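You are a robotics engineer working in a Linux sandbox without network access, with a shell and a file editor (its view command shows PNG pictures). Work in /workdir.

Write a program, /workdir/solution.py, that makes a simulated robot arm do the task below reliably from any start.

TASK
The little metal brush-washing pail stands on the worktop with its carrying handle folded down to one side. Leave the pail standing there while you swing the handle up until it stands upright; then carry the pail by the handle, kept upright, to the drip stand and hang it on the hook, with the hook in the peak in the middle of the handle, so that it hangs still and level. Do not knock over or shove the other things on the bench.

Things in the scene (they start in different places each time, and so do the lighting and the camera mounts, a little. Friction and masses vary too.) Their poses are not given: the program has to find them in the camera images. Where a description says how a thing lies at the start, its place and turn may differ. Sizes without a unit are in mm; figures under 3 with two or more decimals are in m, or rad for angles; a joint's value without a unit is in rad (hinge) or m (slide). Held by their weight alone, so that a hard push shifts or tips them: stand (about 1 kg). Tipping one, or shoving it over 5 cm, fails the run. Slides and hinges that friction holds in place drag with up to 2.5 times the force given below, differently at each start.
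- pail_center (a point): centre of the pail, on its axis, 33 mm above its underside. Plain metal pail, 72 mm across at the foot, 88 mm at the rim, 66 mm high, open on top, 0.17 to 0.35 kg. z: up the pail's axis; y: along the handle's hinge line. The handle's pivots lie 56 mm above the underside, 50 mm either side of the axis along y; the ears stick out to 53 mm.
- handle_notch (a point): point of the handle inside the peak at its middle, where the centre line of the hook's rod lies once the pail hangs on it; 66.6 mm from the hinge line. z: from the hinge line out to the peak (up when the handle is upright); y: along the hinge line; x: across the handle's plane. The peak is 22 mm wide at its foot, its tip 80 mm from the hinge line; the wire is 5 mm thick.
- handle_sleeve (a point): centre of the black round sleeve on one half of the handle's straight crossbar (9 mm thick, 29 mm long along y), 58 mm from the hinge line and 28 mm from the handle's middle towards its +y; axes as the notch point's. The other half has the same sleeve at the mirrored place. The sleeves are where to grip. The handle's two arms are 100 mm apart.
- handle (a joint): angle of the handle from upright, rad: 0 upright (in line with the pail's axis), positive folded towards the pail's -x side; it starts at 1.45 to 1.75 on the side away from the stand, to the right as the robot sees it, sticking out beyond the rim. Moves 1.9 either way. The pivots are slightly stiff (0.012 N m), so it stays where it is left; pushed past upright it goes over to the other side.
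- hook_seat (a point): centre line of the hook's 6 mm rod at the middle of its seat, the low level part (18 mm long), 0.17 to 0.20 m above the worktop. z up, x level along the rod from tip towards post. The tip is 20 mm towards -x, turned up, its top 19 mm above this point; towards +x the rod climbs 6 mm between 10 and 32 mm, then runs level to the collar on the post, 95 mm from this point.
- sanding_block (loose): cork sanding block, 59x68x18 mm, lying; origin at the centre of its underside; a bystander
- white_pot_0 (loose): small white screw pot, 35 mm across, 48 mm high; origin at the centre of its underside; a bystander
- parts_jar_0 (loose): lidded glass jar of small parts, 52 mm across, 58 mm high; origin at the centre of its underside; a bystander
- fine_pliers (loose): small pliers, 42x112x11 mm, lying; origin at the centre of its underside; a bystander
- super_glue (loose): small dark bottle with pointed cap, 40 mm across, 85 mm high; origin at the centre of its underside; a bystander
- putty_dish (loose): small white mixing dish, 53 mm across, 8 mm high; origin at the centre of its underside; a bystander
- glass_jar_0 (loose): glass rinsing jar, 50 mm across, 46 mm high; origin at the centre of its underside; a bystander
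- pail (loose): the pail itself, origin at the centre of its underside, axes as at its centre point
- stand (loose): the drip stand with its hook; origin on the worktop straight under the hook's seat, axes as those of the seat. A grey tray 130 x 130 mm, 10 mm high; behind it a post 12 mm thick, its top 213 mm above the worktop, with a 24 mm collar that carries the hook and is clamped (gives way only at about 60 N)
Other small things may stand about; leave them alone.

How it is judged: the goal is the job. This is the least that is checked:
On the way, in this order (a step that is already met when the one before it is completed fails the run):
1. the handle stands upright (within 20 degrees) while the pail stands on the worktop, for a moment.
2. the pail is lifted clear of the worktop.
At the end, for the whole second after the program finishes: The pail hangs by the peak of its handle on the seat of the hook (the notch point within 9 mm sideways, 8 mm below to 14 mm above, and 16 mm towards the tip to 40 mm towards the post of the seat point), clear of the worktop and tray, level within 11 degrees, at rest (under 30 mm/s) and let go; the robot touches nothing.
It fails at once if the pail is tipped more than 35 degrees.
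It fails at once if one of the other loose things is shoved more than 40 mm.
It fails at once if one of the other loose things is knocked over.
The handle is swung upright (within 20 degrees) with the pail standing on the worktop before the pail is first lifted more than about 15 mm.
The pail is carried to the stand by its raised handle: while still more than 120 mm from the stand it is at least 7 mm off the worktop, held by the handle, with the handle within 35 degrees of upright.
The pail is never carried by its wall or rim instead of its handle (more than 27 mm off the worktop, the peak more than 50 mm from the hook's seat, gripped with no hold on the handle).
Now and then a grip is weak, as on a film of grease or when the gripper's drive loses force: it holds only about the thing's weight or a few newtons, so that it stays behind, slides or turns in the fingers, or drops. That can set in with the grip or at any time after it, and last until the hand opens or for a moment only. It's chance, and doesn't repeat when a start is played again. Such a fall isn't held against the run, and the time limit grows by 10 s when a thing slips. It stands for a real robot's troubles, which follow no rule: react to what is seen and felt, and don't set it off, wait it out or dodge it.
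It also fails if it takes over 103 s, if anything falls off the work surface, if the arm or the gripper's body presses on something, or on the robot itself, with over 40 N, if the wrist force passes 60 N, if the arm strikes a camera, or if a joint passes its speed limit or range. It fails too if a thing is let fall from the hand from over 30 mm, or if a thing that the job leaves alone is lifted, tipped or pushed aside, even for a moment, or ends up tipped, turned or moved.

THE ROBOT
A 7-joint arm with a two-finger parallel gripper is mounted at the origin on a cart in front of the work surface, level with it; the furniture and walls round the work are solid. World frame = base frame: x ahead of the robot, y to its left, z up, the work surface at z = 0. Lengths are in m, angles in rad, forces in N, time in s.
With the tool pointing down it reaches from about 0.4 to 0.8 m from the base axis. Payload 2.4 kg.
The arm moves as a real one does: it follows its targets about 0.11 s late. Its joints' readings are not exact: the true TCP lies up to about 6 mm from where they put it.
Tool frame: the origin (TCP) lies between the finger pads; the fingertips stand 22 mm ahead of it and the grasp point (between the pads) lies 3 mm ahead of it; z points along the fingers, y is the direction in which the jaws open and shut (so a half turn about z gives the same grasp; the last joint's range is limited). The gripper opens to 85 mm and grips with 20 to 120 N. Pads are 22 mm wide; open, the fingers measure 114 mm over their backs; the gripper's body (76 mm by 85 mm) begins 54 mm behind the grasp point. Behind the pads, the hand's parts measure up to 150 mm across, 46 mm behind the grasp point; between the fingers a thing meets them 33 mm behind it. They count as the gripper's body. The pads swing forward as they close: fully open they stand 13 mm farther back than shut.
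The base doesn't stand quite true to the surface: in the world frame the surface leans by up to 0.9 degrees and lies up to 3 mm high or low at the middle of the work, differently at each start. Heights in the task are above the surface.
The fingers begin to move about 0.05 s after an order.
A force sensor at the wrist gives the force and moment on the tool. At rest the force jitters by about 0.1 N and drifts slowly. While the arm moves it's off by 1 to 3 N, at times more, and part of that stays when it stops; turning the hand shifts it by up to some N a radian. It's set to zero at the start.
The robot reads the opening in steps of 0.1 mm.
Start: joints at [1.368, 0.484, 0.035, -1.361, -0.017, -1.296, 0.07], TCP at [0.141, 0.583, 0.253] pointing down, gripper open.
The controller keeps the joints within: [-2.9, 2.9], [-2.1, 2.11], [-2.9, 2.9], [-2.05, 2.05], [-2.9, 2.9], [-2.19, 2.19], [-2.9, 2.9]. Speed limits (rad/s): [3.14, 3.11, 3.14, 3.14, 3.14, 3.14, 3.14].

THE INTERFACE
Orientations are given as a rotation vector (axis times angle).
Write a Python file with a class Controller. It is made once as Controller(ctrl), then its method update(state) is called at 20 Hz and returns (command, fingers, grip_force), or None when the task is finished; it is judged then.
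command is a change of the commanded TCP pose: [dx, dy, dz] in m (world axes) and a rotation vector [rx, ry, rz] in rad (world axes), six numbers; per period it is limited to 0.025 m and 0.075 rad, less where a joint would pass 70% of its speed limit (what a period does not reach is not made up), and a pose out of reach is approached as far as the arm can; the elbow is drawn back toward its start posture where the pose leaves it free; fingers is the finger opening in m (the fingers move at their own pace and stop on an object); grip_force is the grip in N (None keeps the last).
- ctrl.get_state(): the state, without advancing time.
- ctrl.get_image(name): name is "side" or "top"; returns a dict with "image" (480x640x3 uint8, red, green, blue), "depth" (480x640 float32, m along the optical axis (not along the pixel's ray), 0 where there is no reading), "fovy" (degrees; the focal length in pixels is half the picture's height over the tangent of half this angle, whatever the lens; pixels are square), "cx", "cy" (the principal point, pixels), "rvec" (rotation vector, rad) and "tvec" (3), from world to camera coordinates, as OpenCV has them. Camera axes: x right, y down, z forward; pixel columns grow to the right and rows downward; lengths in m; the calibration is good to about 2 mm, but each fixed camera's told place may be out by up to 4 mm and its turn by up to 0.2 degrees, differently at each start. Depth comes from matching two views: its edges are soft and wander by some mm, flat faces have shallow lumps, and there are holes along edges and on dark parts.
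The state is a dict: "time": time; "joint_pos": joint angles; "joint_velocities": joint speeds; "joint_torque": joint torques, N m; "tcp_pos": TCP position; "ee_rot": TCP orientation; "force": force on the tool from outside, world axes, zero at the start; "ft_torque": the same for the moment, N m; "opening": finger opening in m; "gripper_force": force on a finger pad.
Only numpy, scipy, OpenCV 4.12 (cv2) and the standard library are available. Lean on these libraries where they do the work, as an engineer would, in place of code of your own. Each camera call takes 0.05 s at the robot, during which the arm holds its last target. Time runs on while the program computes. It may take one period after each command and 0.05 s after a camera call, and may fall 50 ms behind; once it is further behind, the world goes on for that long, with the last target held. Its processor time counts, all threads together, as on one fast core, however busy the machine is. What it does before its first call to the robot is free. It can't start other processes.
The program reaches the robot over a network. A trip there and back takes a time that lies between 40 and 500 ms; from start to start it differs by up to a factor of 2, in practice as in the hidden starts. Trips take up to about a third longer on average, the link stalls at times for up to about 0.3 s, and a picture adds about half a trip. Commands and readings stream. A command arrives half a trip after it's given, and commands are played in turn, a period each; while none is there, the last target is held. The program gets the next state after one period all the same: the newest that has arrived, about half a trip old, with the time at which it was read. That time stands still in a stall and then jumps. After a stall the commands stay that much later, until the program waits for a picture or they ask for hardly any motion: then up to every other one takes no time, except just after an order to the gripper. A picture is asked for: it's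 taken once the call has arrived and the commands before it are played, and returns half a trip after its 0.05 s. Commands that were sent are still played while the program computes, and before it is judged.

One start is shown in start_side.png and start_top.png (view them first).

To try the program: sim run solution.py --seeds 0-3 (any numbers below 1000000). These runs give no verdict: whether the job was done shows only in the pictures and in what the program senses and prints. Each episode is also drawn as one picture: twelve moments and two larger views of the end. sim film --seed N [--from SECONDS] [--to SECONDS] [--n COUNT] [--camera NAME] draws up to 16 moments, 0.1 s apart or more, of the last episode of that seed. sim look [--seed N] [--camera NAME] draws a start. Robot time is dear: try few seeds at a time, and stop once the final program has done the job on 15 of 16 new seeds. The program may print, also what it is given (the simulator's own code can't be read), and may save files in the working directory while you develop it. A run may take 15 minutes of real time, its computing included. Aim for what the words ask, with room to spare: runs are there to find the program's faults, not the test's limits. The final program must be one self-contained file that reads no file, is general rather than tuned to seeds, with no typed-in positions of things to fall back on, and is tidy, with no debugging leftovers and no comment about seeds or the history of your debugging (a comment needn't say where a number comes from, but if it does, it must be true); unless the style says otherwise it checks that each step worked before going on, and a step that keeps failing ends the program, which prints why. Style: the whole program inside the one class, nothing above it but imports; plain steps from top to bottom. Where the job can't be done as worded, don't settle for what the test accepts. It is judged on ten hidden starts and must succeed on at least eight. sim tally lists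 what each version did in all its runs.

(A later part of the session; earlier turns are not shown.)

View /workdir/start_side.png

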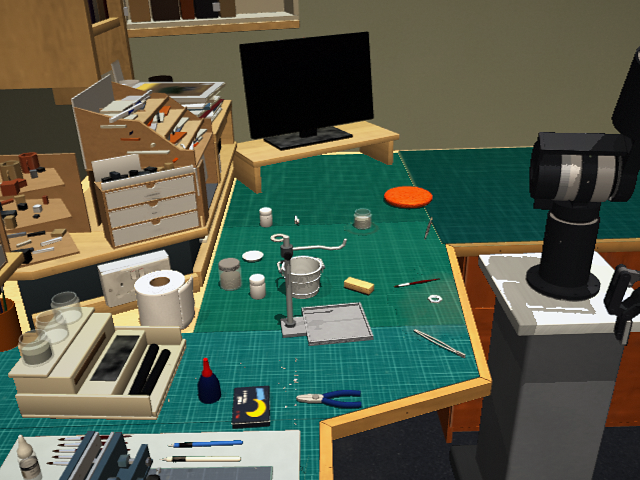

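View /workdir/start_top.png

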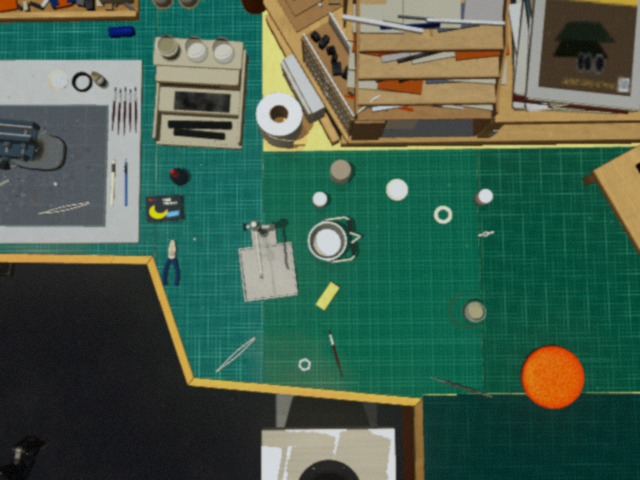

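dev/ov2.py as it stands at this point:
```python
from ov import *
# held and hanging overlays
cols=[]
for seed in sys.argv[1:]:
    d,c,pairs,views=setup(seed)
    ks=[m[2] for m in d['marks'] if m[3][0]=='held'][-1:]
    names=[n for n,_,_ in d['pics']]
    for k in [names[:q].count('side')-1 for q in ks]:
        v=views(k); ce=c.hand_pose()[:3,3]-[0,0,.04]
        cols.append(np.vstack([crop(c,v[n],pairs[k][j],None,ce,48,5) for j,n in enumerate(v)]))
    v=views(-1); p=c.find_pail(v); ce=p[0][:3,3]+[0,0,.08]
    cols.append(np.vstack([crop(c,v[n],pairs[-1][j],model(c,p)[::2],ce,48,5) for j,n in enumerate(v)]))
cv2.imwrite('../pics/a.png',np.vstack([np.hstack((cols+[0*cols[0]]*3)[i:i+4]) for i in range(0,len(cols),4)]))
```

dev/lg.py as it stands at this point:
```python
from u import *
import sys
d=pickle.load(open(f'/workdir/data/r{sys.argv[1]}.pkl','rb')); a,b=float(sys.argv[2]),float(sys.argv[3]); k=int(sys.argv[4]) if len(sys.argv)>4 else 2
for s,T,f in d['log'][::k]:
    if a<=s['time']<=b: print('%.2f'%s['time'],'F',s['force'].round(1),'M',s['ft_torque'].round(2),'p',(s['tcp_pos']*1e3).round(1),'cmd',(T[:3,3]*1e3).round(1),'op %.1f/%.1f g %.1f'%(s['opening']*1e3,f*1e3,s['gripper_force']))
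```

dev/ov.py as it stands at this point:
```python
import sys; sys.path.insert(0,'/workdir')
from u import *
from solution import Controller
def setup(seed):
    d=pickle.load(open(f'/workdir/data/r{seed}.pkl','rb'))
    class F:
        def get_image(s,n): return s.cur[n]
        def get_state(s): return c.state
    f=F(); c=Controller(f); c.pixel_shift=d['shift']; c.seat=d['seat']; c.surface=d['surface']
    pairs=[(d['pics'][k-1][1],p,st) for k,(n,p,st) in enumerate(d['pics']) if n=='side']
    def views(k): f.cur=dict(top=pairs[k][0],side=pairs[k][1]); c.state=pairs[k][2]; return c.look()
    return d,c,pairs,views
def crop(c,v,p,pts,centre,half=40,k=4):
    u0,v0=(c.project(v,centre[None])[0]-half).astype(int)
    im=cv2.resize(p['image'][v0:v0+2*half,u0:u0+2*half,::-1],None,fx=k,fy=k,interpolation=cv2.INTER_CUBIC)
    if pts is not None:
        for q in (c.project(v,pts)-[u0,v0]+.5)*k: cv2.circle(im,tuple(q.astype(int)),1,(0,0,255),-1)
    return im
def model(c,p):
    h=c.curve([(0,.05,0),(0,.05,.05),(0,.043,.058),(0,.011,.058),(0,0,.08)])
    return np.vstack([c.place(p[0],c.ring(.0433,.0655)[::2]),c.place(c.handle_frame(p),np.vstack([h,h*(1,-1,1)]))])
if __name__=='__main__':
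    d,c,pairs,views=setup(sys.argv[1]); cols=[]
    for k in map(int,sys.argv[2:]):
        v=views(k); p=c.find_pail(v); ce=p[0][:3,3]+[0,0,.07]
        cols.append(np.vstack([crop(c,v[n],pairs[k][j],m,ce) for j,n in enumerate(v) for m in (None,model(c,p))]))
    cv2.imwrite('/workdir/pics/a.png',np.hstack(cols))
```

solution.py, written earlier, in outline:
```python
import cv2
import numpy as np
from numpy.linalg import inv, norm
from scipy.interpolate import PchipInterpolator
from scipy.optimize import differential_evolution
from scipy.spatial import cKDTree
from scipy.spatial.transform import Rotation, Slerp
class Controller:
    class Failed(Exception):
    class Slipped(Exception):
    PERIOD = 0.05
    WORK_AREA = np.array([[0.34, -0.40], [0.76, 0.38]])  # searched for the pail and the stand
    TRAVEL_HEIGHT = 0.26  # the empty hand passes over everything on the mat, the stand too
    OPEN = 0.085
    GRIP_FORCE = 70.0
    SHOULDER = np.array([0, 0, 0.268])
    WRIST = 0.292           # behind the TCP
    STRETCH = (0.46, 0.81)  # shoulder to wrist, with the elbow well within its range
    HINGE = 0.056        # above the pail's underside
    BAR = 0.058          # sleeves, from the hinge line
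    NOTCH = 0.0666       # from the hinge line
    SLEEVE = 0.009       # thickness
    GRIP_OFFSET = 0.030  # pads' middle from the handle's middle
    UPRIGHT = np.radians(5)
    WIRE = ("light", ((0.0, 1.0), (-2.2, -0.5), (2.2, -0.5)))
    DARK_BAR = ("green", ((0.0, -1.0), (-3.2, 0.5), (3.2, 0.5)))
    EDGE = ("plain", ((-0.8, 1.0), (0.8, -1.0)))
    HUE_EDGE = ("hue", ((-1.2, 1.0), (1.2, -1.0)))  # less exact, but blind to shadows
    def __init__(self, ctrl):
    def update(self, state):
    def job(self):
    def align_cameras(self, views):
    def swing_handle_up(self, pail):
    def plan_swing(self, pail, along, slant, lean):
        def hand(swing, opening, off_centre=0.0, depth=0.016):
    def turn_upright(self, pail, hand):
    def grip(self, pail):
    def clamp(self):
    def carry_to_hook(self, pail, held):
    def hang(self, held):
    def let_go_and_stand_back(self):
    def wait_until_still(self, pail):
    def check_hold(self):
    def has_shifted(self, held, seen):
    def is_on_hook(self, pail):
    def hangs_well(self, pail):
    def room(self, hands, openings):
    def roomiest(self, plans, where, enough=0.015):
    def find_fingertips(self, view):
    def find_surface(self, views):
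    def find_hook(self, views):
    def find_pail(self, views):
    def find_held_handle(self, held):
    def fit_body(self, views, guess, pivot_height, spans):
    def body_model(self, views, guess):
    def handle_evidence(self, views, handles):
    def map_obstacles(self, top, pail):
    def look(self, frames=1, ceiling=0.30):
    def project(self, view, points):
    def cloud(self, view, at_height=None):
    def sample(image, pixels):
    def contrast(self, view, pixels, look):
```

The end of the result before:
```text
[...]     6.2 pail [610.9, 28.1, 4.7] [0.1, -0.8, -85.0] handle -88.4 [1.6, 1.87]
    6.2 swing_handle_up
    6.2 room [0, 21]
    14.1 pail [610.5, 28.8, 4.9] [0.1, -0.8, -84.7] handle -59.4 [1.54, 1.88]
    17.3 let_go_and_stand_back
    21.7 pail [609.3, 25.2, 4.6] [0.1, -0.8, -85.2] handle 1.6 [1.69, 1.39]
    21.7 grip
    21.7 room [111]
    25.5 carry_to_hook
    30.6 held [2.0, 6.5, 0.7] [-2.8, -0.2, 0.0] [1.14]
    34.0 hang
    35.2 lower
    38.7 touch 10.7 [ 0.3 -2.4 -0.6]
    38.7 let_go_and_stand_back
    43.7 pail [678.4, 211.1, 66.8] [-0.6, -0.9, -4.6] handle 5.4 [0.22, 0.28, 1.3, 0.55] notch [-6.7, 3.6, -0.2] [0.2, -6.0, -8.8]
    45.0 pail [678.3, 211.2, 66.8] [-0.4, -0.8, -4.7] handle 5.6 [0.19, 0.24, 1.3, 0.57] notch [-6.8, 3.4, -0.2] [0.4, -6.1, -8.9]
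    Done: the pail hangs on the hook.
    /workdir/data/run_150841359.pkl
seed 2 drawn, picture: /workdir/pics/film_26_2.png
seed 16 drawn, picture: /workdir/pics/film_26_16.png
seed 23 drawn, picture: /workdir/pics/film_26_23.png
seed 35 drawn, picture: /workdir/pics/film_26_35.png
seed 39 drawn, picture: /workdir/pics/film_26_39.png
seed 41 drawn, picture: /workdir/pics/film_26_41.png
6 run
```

```bash
cd /workdir/dev; python3 ov2.py 16 35 41 2; python3 lg.py 41 36.5 40 3; python3 lg.py 16 36.2 39 3;  python3 lg.py 39 14.4 17.2 4; python3 lg.py 41 15 18 4; python3 lg.py 2 14.5 18 4
```

View /workdir/pics/a.png

```text
36.54 F [ 0.1 -0.4 -3. ] M [0.14 0.01 0.  ] p [677.  246.5 195. ] cmd [676.8 246.2 192. ] op 6.4/0.0 g 68.2
36.70 F [-0.3 -0.1 -3. ] M [0.14 0.01 0.02] p [677.  246.5 194.4] cmd [676.8 246.2 191.3] op 6.4/0.0 g 68.2
36.83 F [ 0.2 -0.2 -3.2] M [0.12 0.01 0.03] p [677.  246.5 193.9] cmd [676.8 246.2 190.5] op 6.4/0.0 g 68.2
36.85 F [ 0.2 -0.6 -3.1] M [ 0.15 -0.01  0.  ] p [677.  246.5 193.9] cmd [676.8 246.2 189.8] op 6.4/0.0 g 68.2
37.14 F [ 0.4 -0.2 -3.2] M [0.13 0.01 0.01] p [677.  246.5 192.5] cmd [676.8 246.2 189. ] op 6.4/0.0 g 68.2
37.30 F [ 0.2 -0.2 -2.7] M [ 0.14  0.01 -0.02] p [677.  246.5 191.8] cmd [676.8 246.2 188.3] op 6.4/0.0 g 68.2
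37.45 F [ 0.5 -0.4 -2.9] M [ 0.13  0.02 -0.  ] p [676.9 246.5 190.9] cmd [676.8 246.2 187.5] op 6.4/0.0 g 68.2
37.60 F [ 0.4 -0.7 -2.8] M [ 0.15  0.02 -0.  ] p [676.9 246.5 190.1] cmd [676.8 246.2 186.8] op 6.4/0.0 g 68.2
37.73 F [-0.1 -0.3 -2.7] M [ 0.14 -0.   -0.  ] p [676.9 246.5 189.4] cmd [676.8 246.2 186. ] op 6.4/0.0 g 68.2
37.91 F [-0.1 -0.2 -2.6] M [ 0.14  0.03 -0.  ] p [676.9 246.5 188.6] cmd [676.8 246.2 185.3] op 6.4/0.0 g 68.2
38.05 F [ 0.3 -0.8 -2.1] M [0.06 0.01 0.  ] p [677.  246.3 187.9] cmd [676.8 246.2 184.5] op 6.4/0.0 g 68.2
38.19 F [ 0.1 -1.3 -2. ] M [-0.05 -0.01 -0.01] p [677.1 246.1 187.3] cmd [676.8 246.1 183.8] op 6.4/0.0 g 68.2
38.35 F [ 0.1 -2.  -1.5] M [-0.22 -0.    0.  ] p [677.1 245.9 186.6] cmd [676.8 246.  183.5] op 6.4/0.0 g 68.2
38.50 F [ 0.1 -2.9 -0.4] M [-0.35 -0.    0.  ] p [677.2 245.7 185.9] cmd [676.8 246.  185.7] op 6.4/0.0 g 68.3
38.66 F [ 0.3 -2.4 -0.6] M [-0.31 -0.02  0.  ] p [677.1 246.  185. ] cmd [676.8 246.  186.6] op 6.4/5.4 g 68.3
38.79 F [ 0.1 -2.6 -1. ] M [-0.29 -0.    0.01] p [677.  246.2 184.4] cmd [676.8 246.  186.6] op 6.4/7.0 g 68.3
38.95 F [ 0.3 -2.  -2.3] M [-0.19 -0.09  0.02] p [676.4 246.4 184.4] cmd [676.8 246.  186.6] op 6.4/8.5 g 68.3
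39.10 F [-0.1 -1.3 -2.7] M [-0.05  0.02  0.01] p [676.3 246.7 185.3] cmd [676.8 246.  186.6] op 6.4/10.0 g 68.2
39.25 F [ 0.3 -0.4 -3.1] M [ 0.1   0.03 -0.01] p [676.5 247.1 186.4] cmd [676.8 246.  186.6] op 7.6/11.5 g 33.7
39.41 F [ 0.1 -0.8 -1.4] M [-0.02  0.01 -0.02] p [676.7 246.9 187.1] cmd [676.8 246.  186.6] op 9.0/15.2 g 0.5
39.53 F [ 0.2 -0.1 -0.1] M [ 0.02 -0.   -0.  ] p [677.1 246.6 188. ] cmd [676.8 246.  186.6] op 10.3/24.8 g 0.0
39.70 F [ 0.  -0.2  0. ] M [ 0.03 -0.    0.01] p [677.3 246.4 188.1] cmd [676.8 246.  186.6] op 12.0/28.0 g 0.0
39.85 F [-0.1 -0.1 -0.1] M [ 0.01 -0.01 -0.02] p [677.2 246.6 188.1] cmd [676.8 246.  186.6] op 17.8/28.0 g 0.0
39.97 F [-0.2 -0.1  0.1] M [ 0.01  0.01 -0.02] p [677.2 246.5 188.1] cmd [676.8 246.  186.6] op 24.6/28.0 g 0.0
36.32 F [-0.1  0.5 -2.1] M [ 0.1   0.02 -0.03] p [632.5 160.3 197.8] cmd [632.3 160.  195.5] op 6.4/0.0 g 68.2
36.48 F [-0.3  0.6 -2. ] M [ 0.09  0.02 -0.03] p [632.5 160.3 197. ] cmd [632.3 160.  194.8] op 6.4/0.0 g 68.2
36.62 F [-0.4  0.8 -2.2] M [ 0.09  0.01 -0.01] p [632.5 160.3 196.3] cmd [632.3 160.  194. ] op 6.4/0.0 g 68.2
36.77 F [-0.2  0.9 -1.9] M [ 0.1   0.02 -0.02] p [632.5 160.3 195.5] cmd [632.3 160.  193.3] op 6.4/0.0 g 68.2
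36.93 F [-0.5  0.6 -2.3] M [ 0.09  0.02 -0.02] p [632.5 160.3 194.7] cmd [632.3 160.  192.5] op 6.4/0.0 g 68.2
37.08 F [-0.4  1.2 -1.4] M [ 0.15  0.04 -0.  ] p [632.5 160.5 194.1] cmd [632.3 160.  191.8] op 6.4/0.0 g 68.2
37.23 F [-0.7  1.8 -1. ] M [ 0.24  0.07 -0.01] p [632.5 160.6 193.4] cmd [632.3 160.1 191. ] op 6.4/0.0 g 68.3
37.37 F [-0.8  1.9 -0.7] M [ 0.3   0.09 -0.02] p [632.5 160.7 192.7] cmd [632.3 160.3 190.3] op 6.4/0.0 g 68.4
37.53 F [-0.7  2.4  1. ] M [ 0.31  0.11 -0.04] p [632.6 160.7 192.1] cmd [632.3 160.5 189.9] op 6.4/0.0 g 68.5
37.66 F [-1.6  2.4  2.9] M [ 0.26  0.13 -0.03] p [632.6 160.7 191.6] cmd [632.3 160.5 191.5] op 6.4/0.0 g 68.7
37.69 F [-1.3  2.9  3.3] M [ 0.23  0.14 -0.02] p [632.7 160.7 191.5] cmd [632.3 160.5 192.1] op 6.4/5.4 g 68.8
37.98 F [-0.8  2.3  5. ] M [ 0.18  0.11 -0.01] p [632.8 160.6 190.9] cmd [632.3 160.5 192.1] op 6.4/7.0 g 69.0
38.13 F [1.1 2.2 4.4] M [ 0.13 -0.24  0.02] p [632.5 160.6 190.9] cmd [632.3 160.5 192.1] op 6.4/8.5 g 68.9
38.26 F [1.1 1.8 3. ] M [ 0.14 -0.25  0.04] p [632.4 160.7 191.2] cmd [632.3 160.5 192.1] op 6.7/10.0 g 62.6
38.42 F [1.1 1.5 1.6] M [ 0.12 -0.22  0.05] p [632.2 160.7 191.3] cmd [632.3 160.5 192.1] op 8.1/11.5 g 21.4
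38.58 F [-0.1  0.8 -0.1] M [ 0.05 -0.02 -0.  ] p [631.9 160.6 191.4] cmd [632.3 160.5 192.1] op 9.4/15.2 g 0.1
38.73 F [-0.5  0.8  0.2] M [ 0.05 -0.04 -0.01] p [632.  160.3 191.8] cmd [632.3 160.5 192.1] op 10.9/24.8 g 0.2
38.88 F [-0.5  0.4 -0.3] M [ 0.02  0.02 -0.03] p [632.1 160.4 192.2] cmd [632.3 160.5 192.1] op 12.0/28.0 g 0.0
38.99 F [-0.2  0.7  0.1] M [ 0.01  0.   -0.  ] p [632.2 160.7 192.3] cmd [632.3 160.5 192.1] op 18.2/28.0 g 0.0
14.43 F [1.6 0.1 0.4] M [-0.26  0.22 -0.08] p [ 608.6 -212.1   96.6] cmd [ 613.  -205.3  104.6] op 6.4/0.0 g 68.3
14.62 F [-0.5 -1.4  2.2] M [-0.2   0.06 -0.12] p [ 610.  -209.2  100.1] cmd [ 615.7 -201.2  108.5] op 6.4/0.0 g 68.5
14.83 F [ 0.5 -1.8  1.8] M [-0.13 -0.07 -0.16] p [ 612.  -205.4  104.2] cmd [ 618.7 -196.7  111.8] op 6.4/0.0 g 68.6
15.03 F [ 1.2 -1.6  2.6] M [-0.07 -0.12 -0.12] p [ 614.8 -201.4  108.2] cmd [ 621.8 -191.9  114.7] op 6.4/0.0 g 68.6
15.23 F [ 1.5 -0.8  3.8] M [-0.01 -0.14 -0.11] p [ 617.9 -196.9  111.9] cmd [ 625.  -187.2  116.9] op 6.4/0.0 g 68.7
15.38 F [-0.4 -0.3  4.3] M [ 0.06 -0.06 -0.06] p [ 620.5 -193.8  114.2] cmd [ 627.9 -182.8  118.6] op 6.4/0.0 g 68.7
15.63 F [ 0.2 -0.6  0.5] M [-0.05  0.03 -0.03] p [ 624.4 -187.1  118. ] cmd [ 630.6 -178.8  119.3] op 6.4/0.0 g 68.2
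15.83 F [ 0.2  0.1 -1.3] M [-0.01  0.02 -0.03] p [ 627.5 -182.4  119.7] cmd [ 632.7 -175.5  119.6] op 6.4/0.0 g 68.2
16.03 F [-0.1  0.6  1. ] M [ 0.11 -0.03 -0.02] p [ 630.4 -178.3  120.7] cmd [ 634.3 -173.1  119.7] op 6.4/0.0 g 68.3
16.23 F [-1.9  0.9  6. ] M [ 0.29  0.2  -0.01] p [ 632.6 -175.2  121.2] cmd [ 635.2 -171.9  119.7] op 6.4/0.0 g 68.9
16.43 F [-2.2  1.8  8.7] M [ 0.37  0.33 -0.01] p [ 634.4 -173.   121.4] cmd [ 635.3 -171.7  119.9] op 6.4/5.9 g 69.2
16.63 F [-1.8  1.6  7.9] M [ 0.34  0.36 -0.04] p [ 635.4 -171.4  121.5] cmd [ 635.3 -171.7  119.9] op 6.4/8.0 g 69.2
16.82 F [0.  1.2 4.2] M [ 0.31 -0.01  0.01] p [ 635.6 -171.5  121.5] cmd [ 635.3 -171.7  119.9] op 6.6/10.0 g 64.7
17.03 F [-1.1  0.9  6.6] M [ 0.23  0.25 -0.02] p [ 635.7 -171.6  121.3] cmd [ 635.3 -171.7  119.9] op 8.4/12.0 g 11.3
15.09 F [-0.1  0.2  0. ] M [-0.48 -0.01 -0.06] p [645.1 -19.8  97.8] cmd [644.6 -15.6 102.7] op 6.4/0.0 g 68.2
15.30 F [-0.5 -0.  -0.9] M [-0.35 -0.01 -0.07] p [645.  -16.9 101.5] cmd [644.3 -11.6 106.6] op 6.4/0.0 g 68.3
15.47 F [1.6 0.6 0.8] M [-0.24 -0.02 -0.07] p [644.7 -14.2 104.7] cmd [643.8  -6.9 110.5] op 6.4/0.0 g 68.3
15.70 F [0.3 0.6 0.2] M [-0.19 -0.07 -0.11] p [644.3  -9.3 109.4] cmd [643.3  -1.6 114.1] op 6.4/0.0 g 68.4
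15.90 F [0.6 0.5 0.8] M [-0.   -0.09 -0.11] p [644.   -4.7 113. ] cmd [642.8   4.  117.2] op 6.4/0.0 g 68.4
16.11 F [0.1 0.4 0.9] M [ 0.06 -0.05 -0.11] p [643.4   1.2 116.7] cmd [642.3   9.8 119.6] op 6.4/0.0 g 68.4
16.30 F [0.4 1.9 1.6] M [ 0.1  -0.03 -0.06] p [642.9   6.8 119.5] cmd [641.7  15.4 121.3] op 6.4/0.0 g 68.4
16.47 F [0.9 0.8 2. ] M [ 0.18 -0.02 -0.07] p [642.5  11.7 121.5] cmd [641.3  20.5 122.3] op 6.4/0.0 g 68.5
16.69 F [0.3 2.4 1.6] M [ 0.23  0.   -0.04] p [641.9  18.  123.3] cmd [640.9  24.8 122.9] op 6.4/0.0 g 68.4
16.90 F [-0.4  0.5  2.1] M [ 0.29  0.03 -0.04] p [641.5  23.3 124.3] cmd [640.6  28.  123.2] op 6.4/0.0 g 68.5
17.10 F [-0.8 -0.7 -0.8] M [ 0.08  0.03 -0.01] p [640.8  26.7 125.1] cmd [640.4  30.  123.1] op 6.3/0.0 g 68.2
17.28 F [-0.3  0.5  2.4] M [ 0.2   0.03 -0.02] p [641.   29.2 125. ] cmd [640.3  30.5 122.9] op 6.3/5.3 g 68.6
17.50 F [-0.2  0.6  6.4] M [ 0.17  0.11 -0.02] p [640.9  30.8 124.9] cmd [640.3  30.5 122.9] op 6.3/7.4 g 69.1
17.69 F [-0.4  1.6  6.1] M [ 0.27  0.06 -0.01] p [640.9  30.8 124.8] cmd [640.3  30.5 122.9] op 6.9/9.4 g 51.4
17.91 F [0.5 0.3 3. ] M [ 0.11 -0.09  0.01] p [640.9  30.4 124.6] cmd [640.3  30.5 122.9] op 8.9/11.5 g 1.7
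14.62 F [-0.3  0.2  0. ] M [-0.45  0.3  -0.05] p [ 490.2 -169.8   88.8] cmd [ 491.7 -167.6   92.9] op 6.4/0.0 g 68.3
14.80 F [-0.4 -0.5 -0.1] M [-0.4   0.28 -0.1 ] p [ 491.1 -168.4   91.4] cmd [ 493.4 -165.1   96.7] op 6.4/0.0 g 68.3
15.01 F [-0.3 -0.8  0.6] M [-0.31  0.2  -0.1 ] p [ 492.6 -166.2   94.8] cmd [ 495.6 -162.   100.8] op 6.4/0.0 g 68.4
15.20 F [1. 1. 0.] M [-0.25  0.17 -0.1 ] p [ 494.4 -163.4   98.7] cmd [ 498.2 -158.3  104.8] op 6.4/0.0 g 68.4
15.41 F [ 0.3 -1.1  2.5] M [-0.14  0.04 -0.09] p [ 495.9 -159.3  102.6] cmd [ 501.2 -154.1  108.7] op 6.4/0.0 g 68.5
15.61 F [ 0.1 -0.9  2.6] M [-0.05 -0.   -0.11] p [ 498.6 -155.2  106.6] cmd [ 504.5 -149.5  112.1] op 6.4/0.0 g 68.5
15.82 F [0.5 0.1 2.7] M [ 0.03 -0.04 -0.08] p [ 501.7 -150.7  110.4] cmd [ 507.8 -144.8  114.9] op 6.4/0.0 g 68.5
16.00 F [ 0.2 -0.8  1.3] M [ 0.07 -0.01 -0.07] p [ 504.6 -146.5  113.3] cmd [ 511.2 -140.   116.9] op 6.4/0.0 g 68.5
16.18 F [-1.   0.2 -0.8] M [-0.03  0.19  0.01] p [ 508.  -142.3  116.3] cmd [ 514.4 -135.5  118.3] op 6.4/0.0 g 68.3
16.39 F [ 0.  -0.6 -0.5] M [0.02 0.11 0.01] p [ 511.5 -137.4  118.5] cmd [ 517.2 -131.5  118.9] op 6.4/0.0 g 68.2
16.61 F [-0.2  0.4 -0.6] M [ 0.12  0.04 -0.02] p [ 515.  -132.6  119.7] cmd [ 519.6 -128.1  119.1] op 6.4/0.0 g 68.2
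16.79 F [-0.4 -0.3  0. ] M [ 0.16  0.   -0.01] p [ 517.7 -129.   120.2] cmd [ 521.3 -125.6  119.2] op 6.4/0.0 g 68.3
17.01 F [0.9 0.  0.8] M [ 0.14 -0.01 -0.01] p [ 520.3 -125.6  120.3] cmd [ 522.4 -124.1  119.1] op 6.4/0.0 g 68.4
17.19 F [-0.7 -0.3  0.8] M [ 0.25  0.   -0.04] p [ 520.9 -125.3  120.1] cmd [ 522.7 -123.7  119. ] op 6.4/5.4 g 68.4
17.38 F [-1.4  1.4  5.6] M [ 0.21  0.27 -0.04] p [ 522.4 -124.   119.9] cmd [ 522.7 -123.7  119. ] op 6.4/7.5 g 68.9
17.60 F [-0.   0.7  3.4] M [ 0.3   0.11 -0.03] p [ 522.8 -124.   119.9] cmd [ 522.7 -123.7  119. ] op 6.4/9.5 g 68.7
17.80 F [-0.6 -0.3  4.1] M [ 0.08  0.14 -0.03] p [ 523.3 -123.6  119.7] cmd [ 522.7 -123.7  119. ] op 8.1/11.5 g 21.1
```

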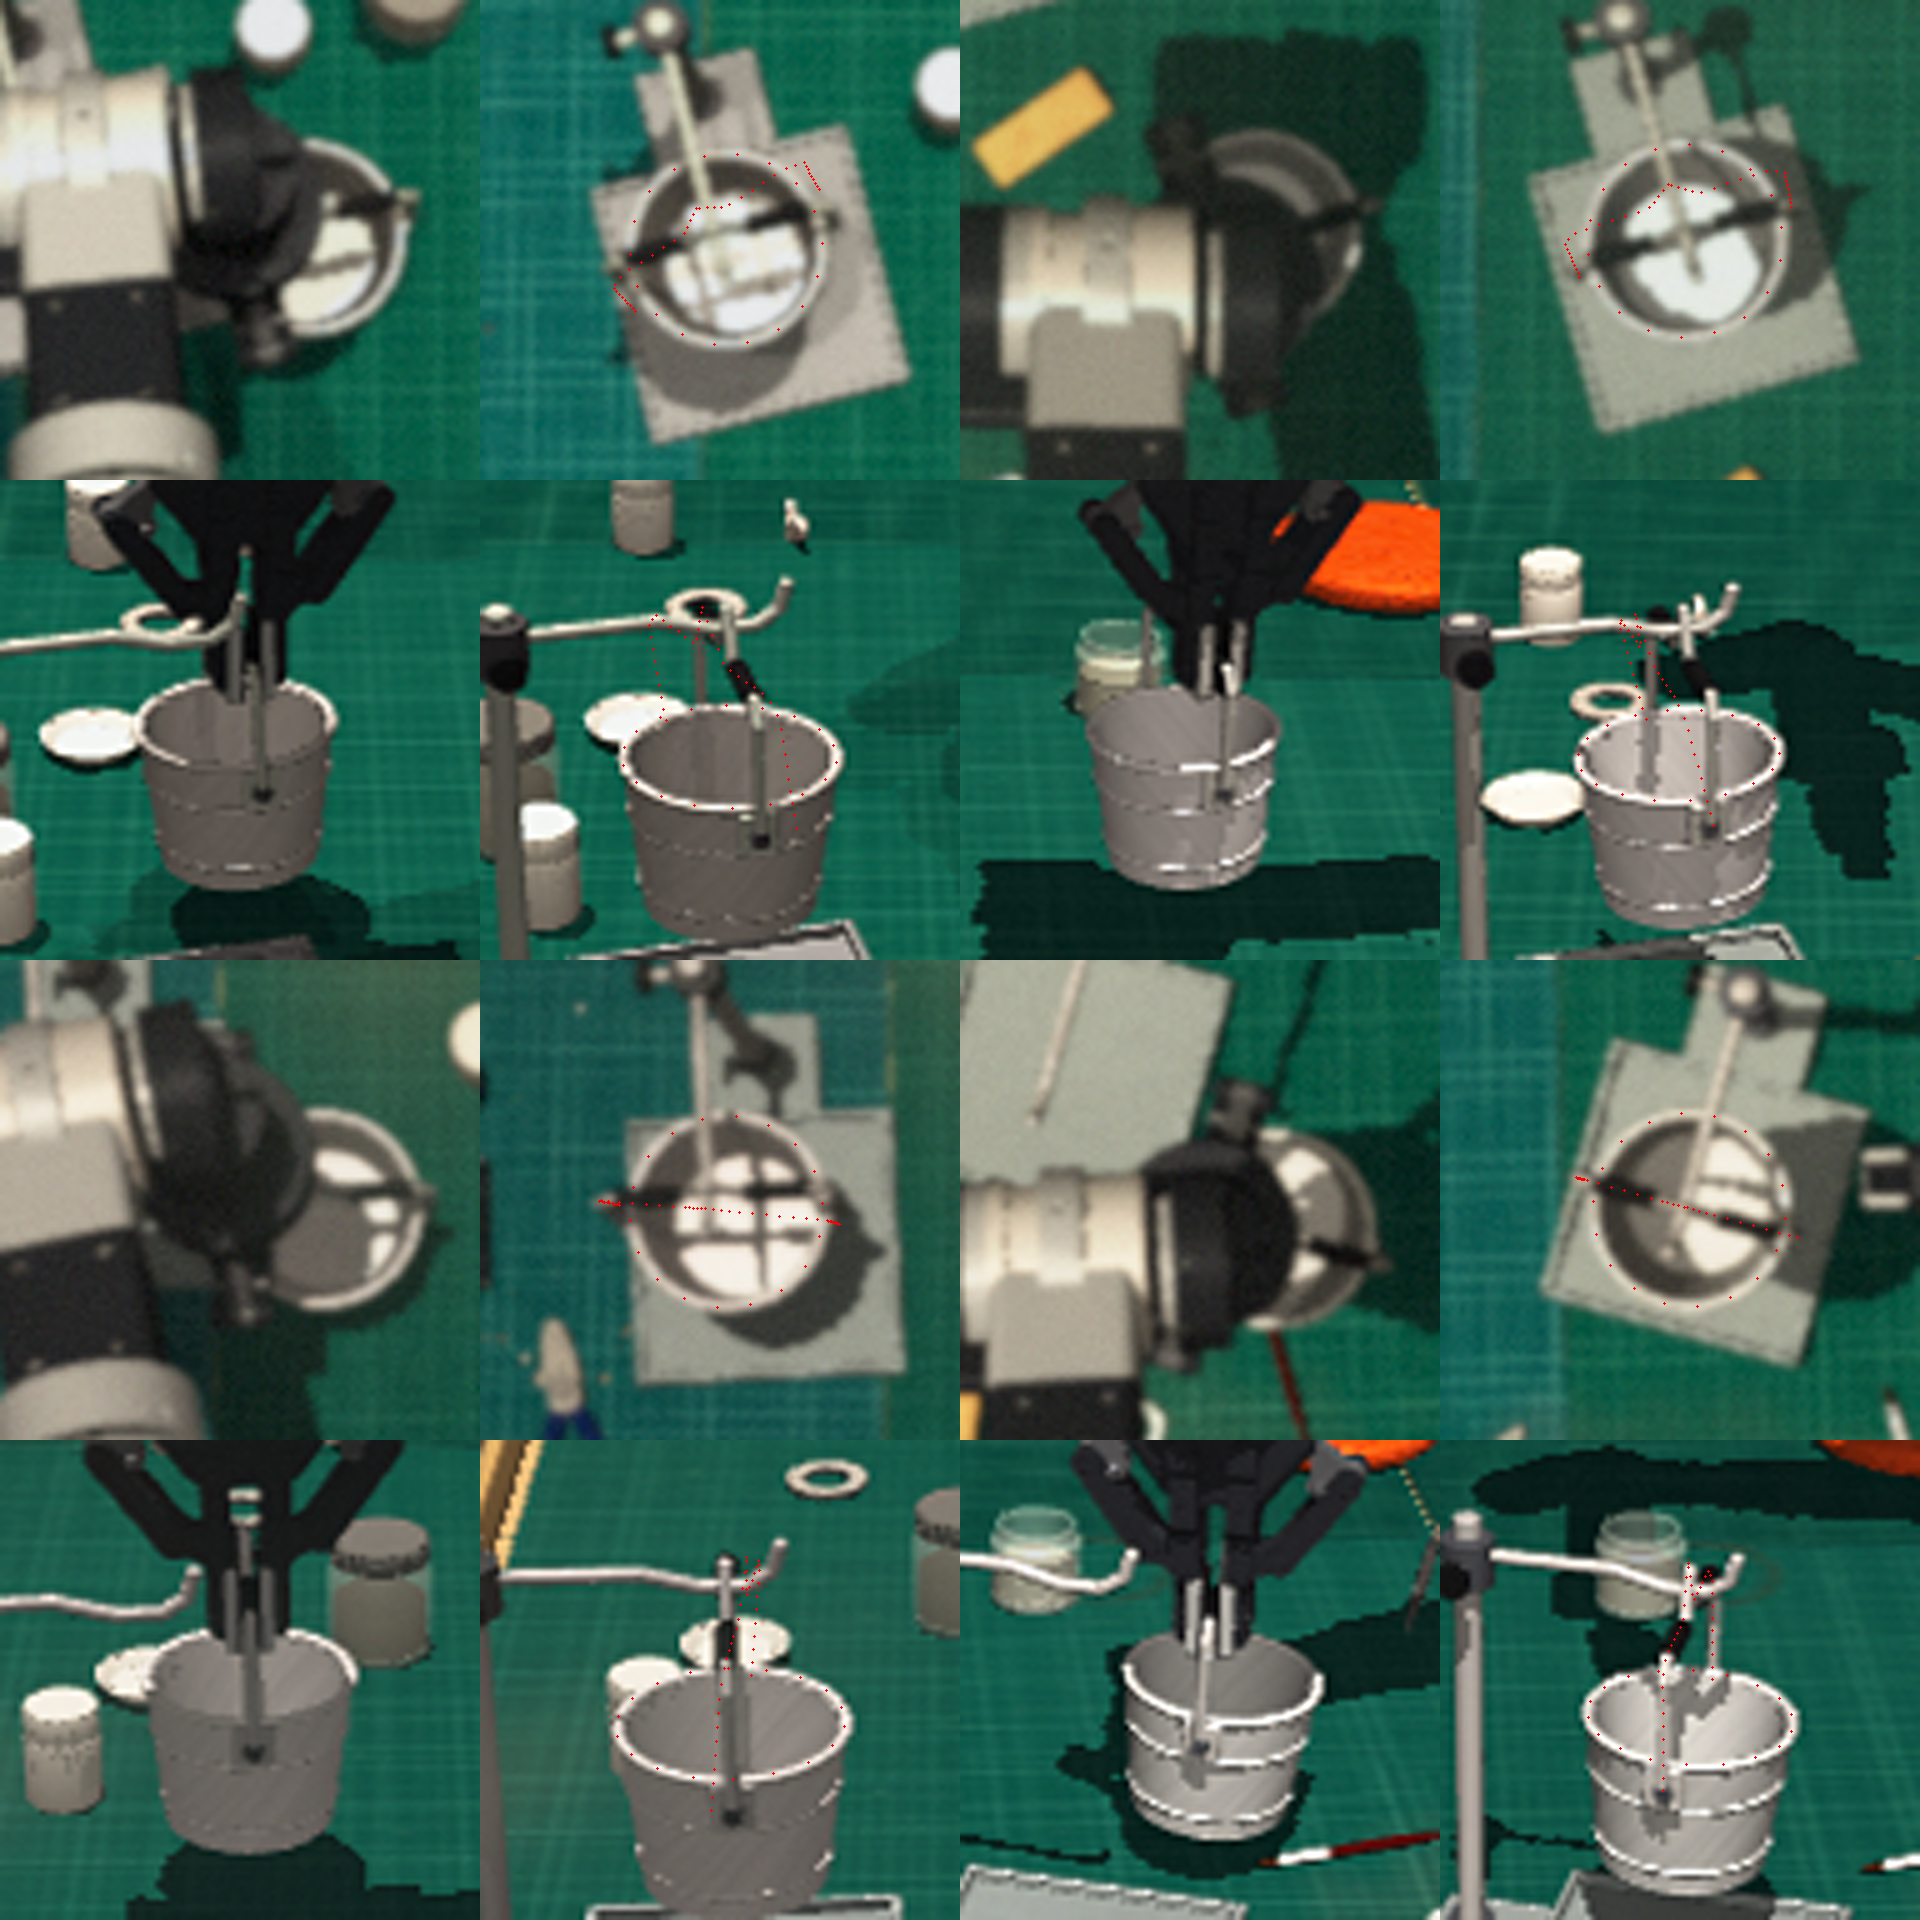

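```bash
cd /workdir/dev; cat > st1.py <<'E'
from ov import *
from numpy.linalg import inv
seeds=[0,1,2,3,4,5,16,23,35,39,41]
for seed in seeds:
    d,c,pairs,views=setup(seed)
    m=[m for m in d['marks'] if m[3][0]=='held'][0]; e=[q for q in d['marks'] if q[3][0]=='hang'][0]
    L=d['log'][m[1]-5:e[1]]; ax=d['seat'][:3,0]; M=np.array([s['ft_torque']@ax for s,_,_ in L]); Ms=np.convolve(M,np.ones(6)/6,'valid')
    names=[n for n,_,_ in d['pics']]; k=names[:m[2]].count('side')-1; v=views(k); hand=c.hand_pose()
    # nominal: handle plumb, across the rod
    head=np.arctan2(d['seat'][1,0],d['seat'][0,0]); pivot=c.frame(hand[:3,3]+.003*hand[:3,2],(0,0,head+np.pi)); th=inv(c.frame((0,-.03,.058))); tb=th@c.frame((0,0,-.056))
    be=c.body_model(v,pivot@tb); out=[]
    for roll in (-8,-4,-2,0,2,4,8):
        P=pivot@c.frame(turn=(np.radians(roll),0,0))
        q,sc=c.best_fit(lambda q:be(P@c.nudge(q)@tb)+.4*c.handle_evidence(v,P@c.nudge(q)@th),[.008,.012,.012,0,.06,0]); out.append('%.2f'%sc)
        if roll==0: q0=q
    print(seed,out,(q0[:3]*1e3).round(1),'M drift %.3f %.3f'%((Ms-Ms[0]).min(),(Ms-Ms[0]).max()))
E
python3 st1.py
cat > st2.py <<'E'
from ov import *
import solution
C=Controller
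def mk(wabs,ws):
    def he(self,views,handles):
        half=((self.curve([(0,.05,.014),(0,.05,.05),(0,.044,.057)]),self.WIRE,1),(self.curve([(0,.040,.058),(0,.016,.058)]),self.DARK_BAR,ws),(self.curve([(0,.011,.058),(0,0,.08)]),self.WIRE,1))
        t=0
        for v in views.values():
            for cu,lk,w in half:
                for sg in(1,-1):
                    r=self.contrast(v,self.project(v,self.place(handles,cu*(1,sg,1))),lk)
                    if wabs is not None and lk is self.WIRE: r=np.maximum(r,-wabs*r)
                    t=t+w*r.sum(-1)
        return t/(4*sum(len(cu)*w for cu,_,w in half))
    return he
for seed in [0,1,2,3,4,5,16,23,35,39,41]:
    d,c,pairs,views=setup(seed); hd=np.degrees(np.arctan2(d['seat'][1,0],d['seat'][0,0]))
    for k in (0,2,3,-1):
        v=views(k); o=[]
        for a in ((None,1),(0,1),(0,2),(None,3)):
            C.handle_evidence=mk(*a); p=c.find_pail(v); y=np.degrees(np.arctan2(p[0][1,0],p[0][0,0]))
            o.append('%6.1f %6.1f %.2f'%(y-(hd if k<0 else 0),np.degrees(p[1]),c.handle_evidence(v,c.handle_frame(p))))
        print('%2d %2d'%(seed,k),' | '.join(o))
E
OMP_NUM_THREADS=1 python3 st2.py
```

```text
0 ['0.99', '1.12', '1.19', '1.22', '1.17', '1.06', '0.97'] [ 1.9  3.  -2. ] M drift -0.023 0.034
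1 ['1.19', '1.43', '1.51', '1.56', '1.54', '1.45', '1.33'] [ 1.3  4.2 -1.5] M drift -0.032 0.019
2 ['0.91', '1.13', '1.25', '1.28', '1.20', '1.04', '0.93'] [ 2.5  4.1 -1.5] M drift -0.043 0.040
3 ['1.16', '1.27', '1.26', '1.23', '1.24', '1.24', '1.22'] [ 6.4  4.1 -3.2] M drift -0.084 0.000
4 ['1.08', '1.21', '1.26', '1.28', '1.25', '1.18', '1.12'] [ 0.4  4.  -1.1] M drift -0.026 0.029
5 ['1.19', '1.51', '1.64', '1.69', '1.62', '1.47', '1.33'] [-0.8  4.9 -1.3] M drift -0.006 0.049
16 ['1.17', '1.21', '1.25', '1.28', '1.26', '1.21', '1.06'] [ 4.3  0.1 -1.6] M drift -0.041 0.021
23 ['1.28', '1.46', '1.59', '1.62', '1.55', '1.37', '1.22'] [ 1.5  4.5 -1.2] M drift -0.026 0.042
35 ['0.76', '0.91', '0.94', '0.90', '0.77', '0.66', '0.61'] [ 0.4 -5.4 -2.5] M drift -0.015 0.065
39 ['1.07', '1.32', '1.42', '1.43', '1.33', '1.20', '1.16'] [-1.1  2.9 -1.7] M drift -0.038 0.040
41 ['0.98', '1.13', '1.15', '1.12', '1.08', '1.06', '1.02'] [ 3.1  4.3 -1.1] M drift -0.016 0.102
 0  0   59.9   91.7 1.87 |   59.9   91.9 1.87 |   59.9   91.6 1.58 |   59.6   91.0 1.40
 0  2   60.5   61.4 2.05 |   60.3   61.2 2.05 |   60.4   61.1 1.78 |   60.6   61.0 1.61
 0  3   61.2   -1.4 1.54 |   61.1   -1.3 1.78 |   61.1   -1.3 1.87 |   61.1   -1.3 1.77
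 0 -1    1.3    1.4 0.58 |    1.0    1.3 1.05 |    0.9    1.3 1.24 |    1.2    1.0 1.07
 1  0  -80.7  -91.3 1.76 |  -80.8  -91.0 1.77 |  -80.9  -90.8 1.57 |  -80.8  -91.0 1.43
 1  2  -80.7  -59.4 1.97 |  -81.0  -59.7 1.97 |  -80.8  -59.6 1.81 |  -80.9  -59.7 1.71
 1  3  -81.1   -2.9 1.49 |  -80.8   -0.4 1.53 |  -81.4   -0.0 1.69 |  -81.3   -2.2 1.64
 1 -1   -1.0    2.0 0.67 |   -0.8    2.3 1.09 |   -0.8    2.4 1.32 |   -1.0    2.3 1.19
 2  0   53.2   87.1 2.15 |   53.1   87.1 2.15 |   53.1   86.7 2.03 |   53.0   86.5 1.94
 2  2   54.7   63.6 1.69 |   54.7   66.5 1.75 |   54.9   66.8 1.52 |   54.9   66.9 1.30
 2  3   54.4   -1.8 1.10 |   54.4   -2.9 1.37 |   54.6   -2.1 1.37 |   54.4   -1.3 1.25
 2 -1    1.3   -2.3 0.90 |    1.1   -2.6 1.18 |    1.4   -2.5 1.29 |    1.3   -2.4 1.18
 3  0   80.6   95.7 1.56 |   80.7   96.1 1.67 |   81.3   98.9 1.44 |   81.1   99.2 1.27
 3  2   80.4   58.4 2.04 |   80.4   58.2 2.04 |   80.4   58.5 1.80 |   80.5   58.3 1.65
 3  3   85.2   -3.8 1.25 |   79.4    3.3 1.37 |   79.2    0.6 1.44 |   79.7    2.9 1.33
 3 -1   -0.1   -3.4 0.68 |   -0.2   -2.7 1.01 |   -0.3   -2.7 1.11 |   -0.3   -3.2 0.96
 4  0   76.3   99.9 1.69 |   76.3  100.0 1.78 |   76.4  100.1 1.71 |   76.5  100.3 1.61
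 4  2   75.3   59.7 1.99 |   75.3   59.6 2.00 |   75.3   59.7 1.81 |   75.2   59.5 1.68
 4  3   76.5    0.3 1.29 |   76.6    0.2 1.56 |   76.3   -0.1 1.60 |   76.6   -0.2 1.45
 4 -1   -2.8    1.3 0.77 |   -0.2    1.9 1.04 |    0.1    1.7 1.18 |   -2.2    1.3 1.03
 5  0   63.3   83.8 2.41 |   63.3   83.8 2.41 |   63.4   84.0 2.33 |   63.5   83.9 2.28
 5  2   63.4   61.8 2.08 |   63.4   61.8 2.09 |   63.4   62.2 1.90 |   63.8   63.1 1.77
 5  3   64.0    2.8 1.26 |   63.5   -0.1 1.44 |   63.3   -0.1 1.58 |   63.9    1.9 1.45
 5 -1   -3.1    3.6 0.58 |   -0.7    2.7 0.94 |   -0.3    2.7 1.07 |   -2.8    3.2 0.86
16  0   68.3   84.1 2.33 |   68.3   84.1 2.33 |   68.4   84.0 2.22 |   68.3   84.2 2.14
16  2   68.7   59.2 2.02 |   68.8   59.4 2.02 |   68.8   60.0 1.74 |   68.9   60.5 1.57
16  3   68.9    1.2 1.31 |   68.9   -0.8 1.40 |   67.1   -1.9 1.48 |   68.7    0.5 1.36
16 -1   18.8   -9.2 0.61 |    0.7   -1.7 0.91 |    0.6   -1.7 1.11 |    0.6   -2.2 0.87
23  0   70.9   96.6 1.65 |   71.0   96.4 1.66 |   70.9   96.7 1.42 |   70.8   97.2 1.26
23  2   70.6   60.5 2.04 |   70.6   60.5 2.04 |   70.7   60.5 1.79 |   70.8   60.3 1.62
23  3   69.9   -1.4 1.41 |   70.0   -0.6 1.46 |   70.5    0.4 1.54 |   70.1   -0.5 1.53
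23 -1   -0.7   -0.4 0.84 |    0.4   -0.6 1.18 |    0.5   -0.7 1.30 |   -0.4   -0.6 1.15
35  0  -80.3  -97.9 1.50 |  -80.1  -97.8 1.54 |  -80.2  -98.7 1.33 |  -80.5  -98.9 1.19
35  2  -80.2  -59.3 1.98 |  -80.2  -59.4 1.98 |  -80.6  -60.1 1.74 |  -80.6  -59.9 1.59
35  3  -79.5    3.3 1.49 |  -79.5    1.0 1.58 |  -79.5    1.2 1.67 |  -79.3    3.1 1.62
35 -1    2.2  -11.9 0.35 |   -0.1    3.2 0.75 |   -0.5    3.1 0.84 |   -2.9    2.2 0.61
39  0   56.2   99.9 1.64 |   56.2   99.8 1.84 |   56.1   99.9 1.77 |   56.1  100.1 1.60
39  2   56.4   60.8 2.00 |   56.3   60.9 2.00 |   56.2   60.5 1.78 |   56.1   60.1 1.63
39  3   57.8    3.4 1.17 |   56.5    0.9 1.33 |   56.4    0.6 1.52 |   58.1    2.1 1.45
39 -1    0.8    2.6 0.58 |    0.4    3.7 1.06 |    0.4    3.8 1.17 |    1.3    3.9 0.92
41  0  -84.8  -88.4 1.88 |  -84.9  -88.5 1.88 |  -84.8  -87.1 1.76 |  -84.8  -87.1 1.68
41  2  -84.7  -59.4 1.91 |  -84.7  -59.2 1.91 |  -84.7  -59.4 1.70 |  -84.8  -59.6 1.57
41  3  -85.1    1.6 1.42 |  -85.1   -0.2 1.47 |  -85.0   -0.2 1.57 |  -84.8    0.7 1.56
41 -1   -9.3    5.8 0.56 |   -0.4   -1.0 0.95 |   -4.5   -0.5 1.14 |   -4.5   -0.5 0.92
```

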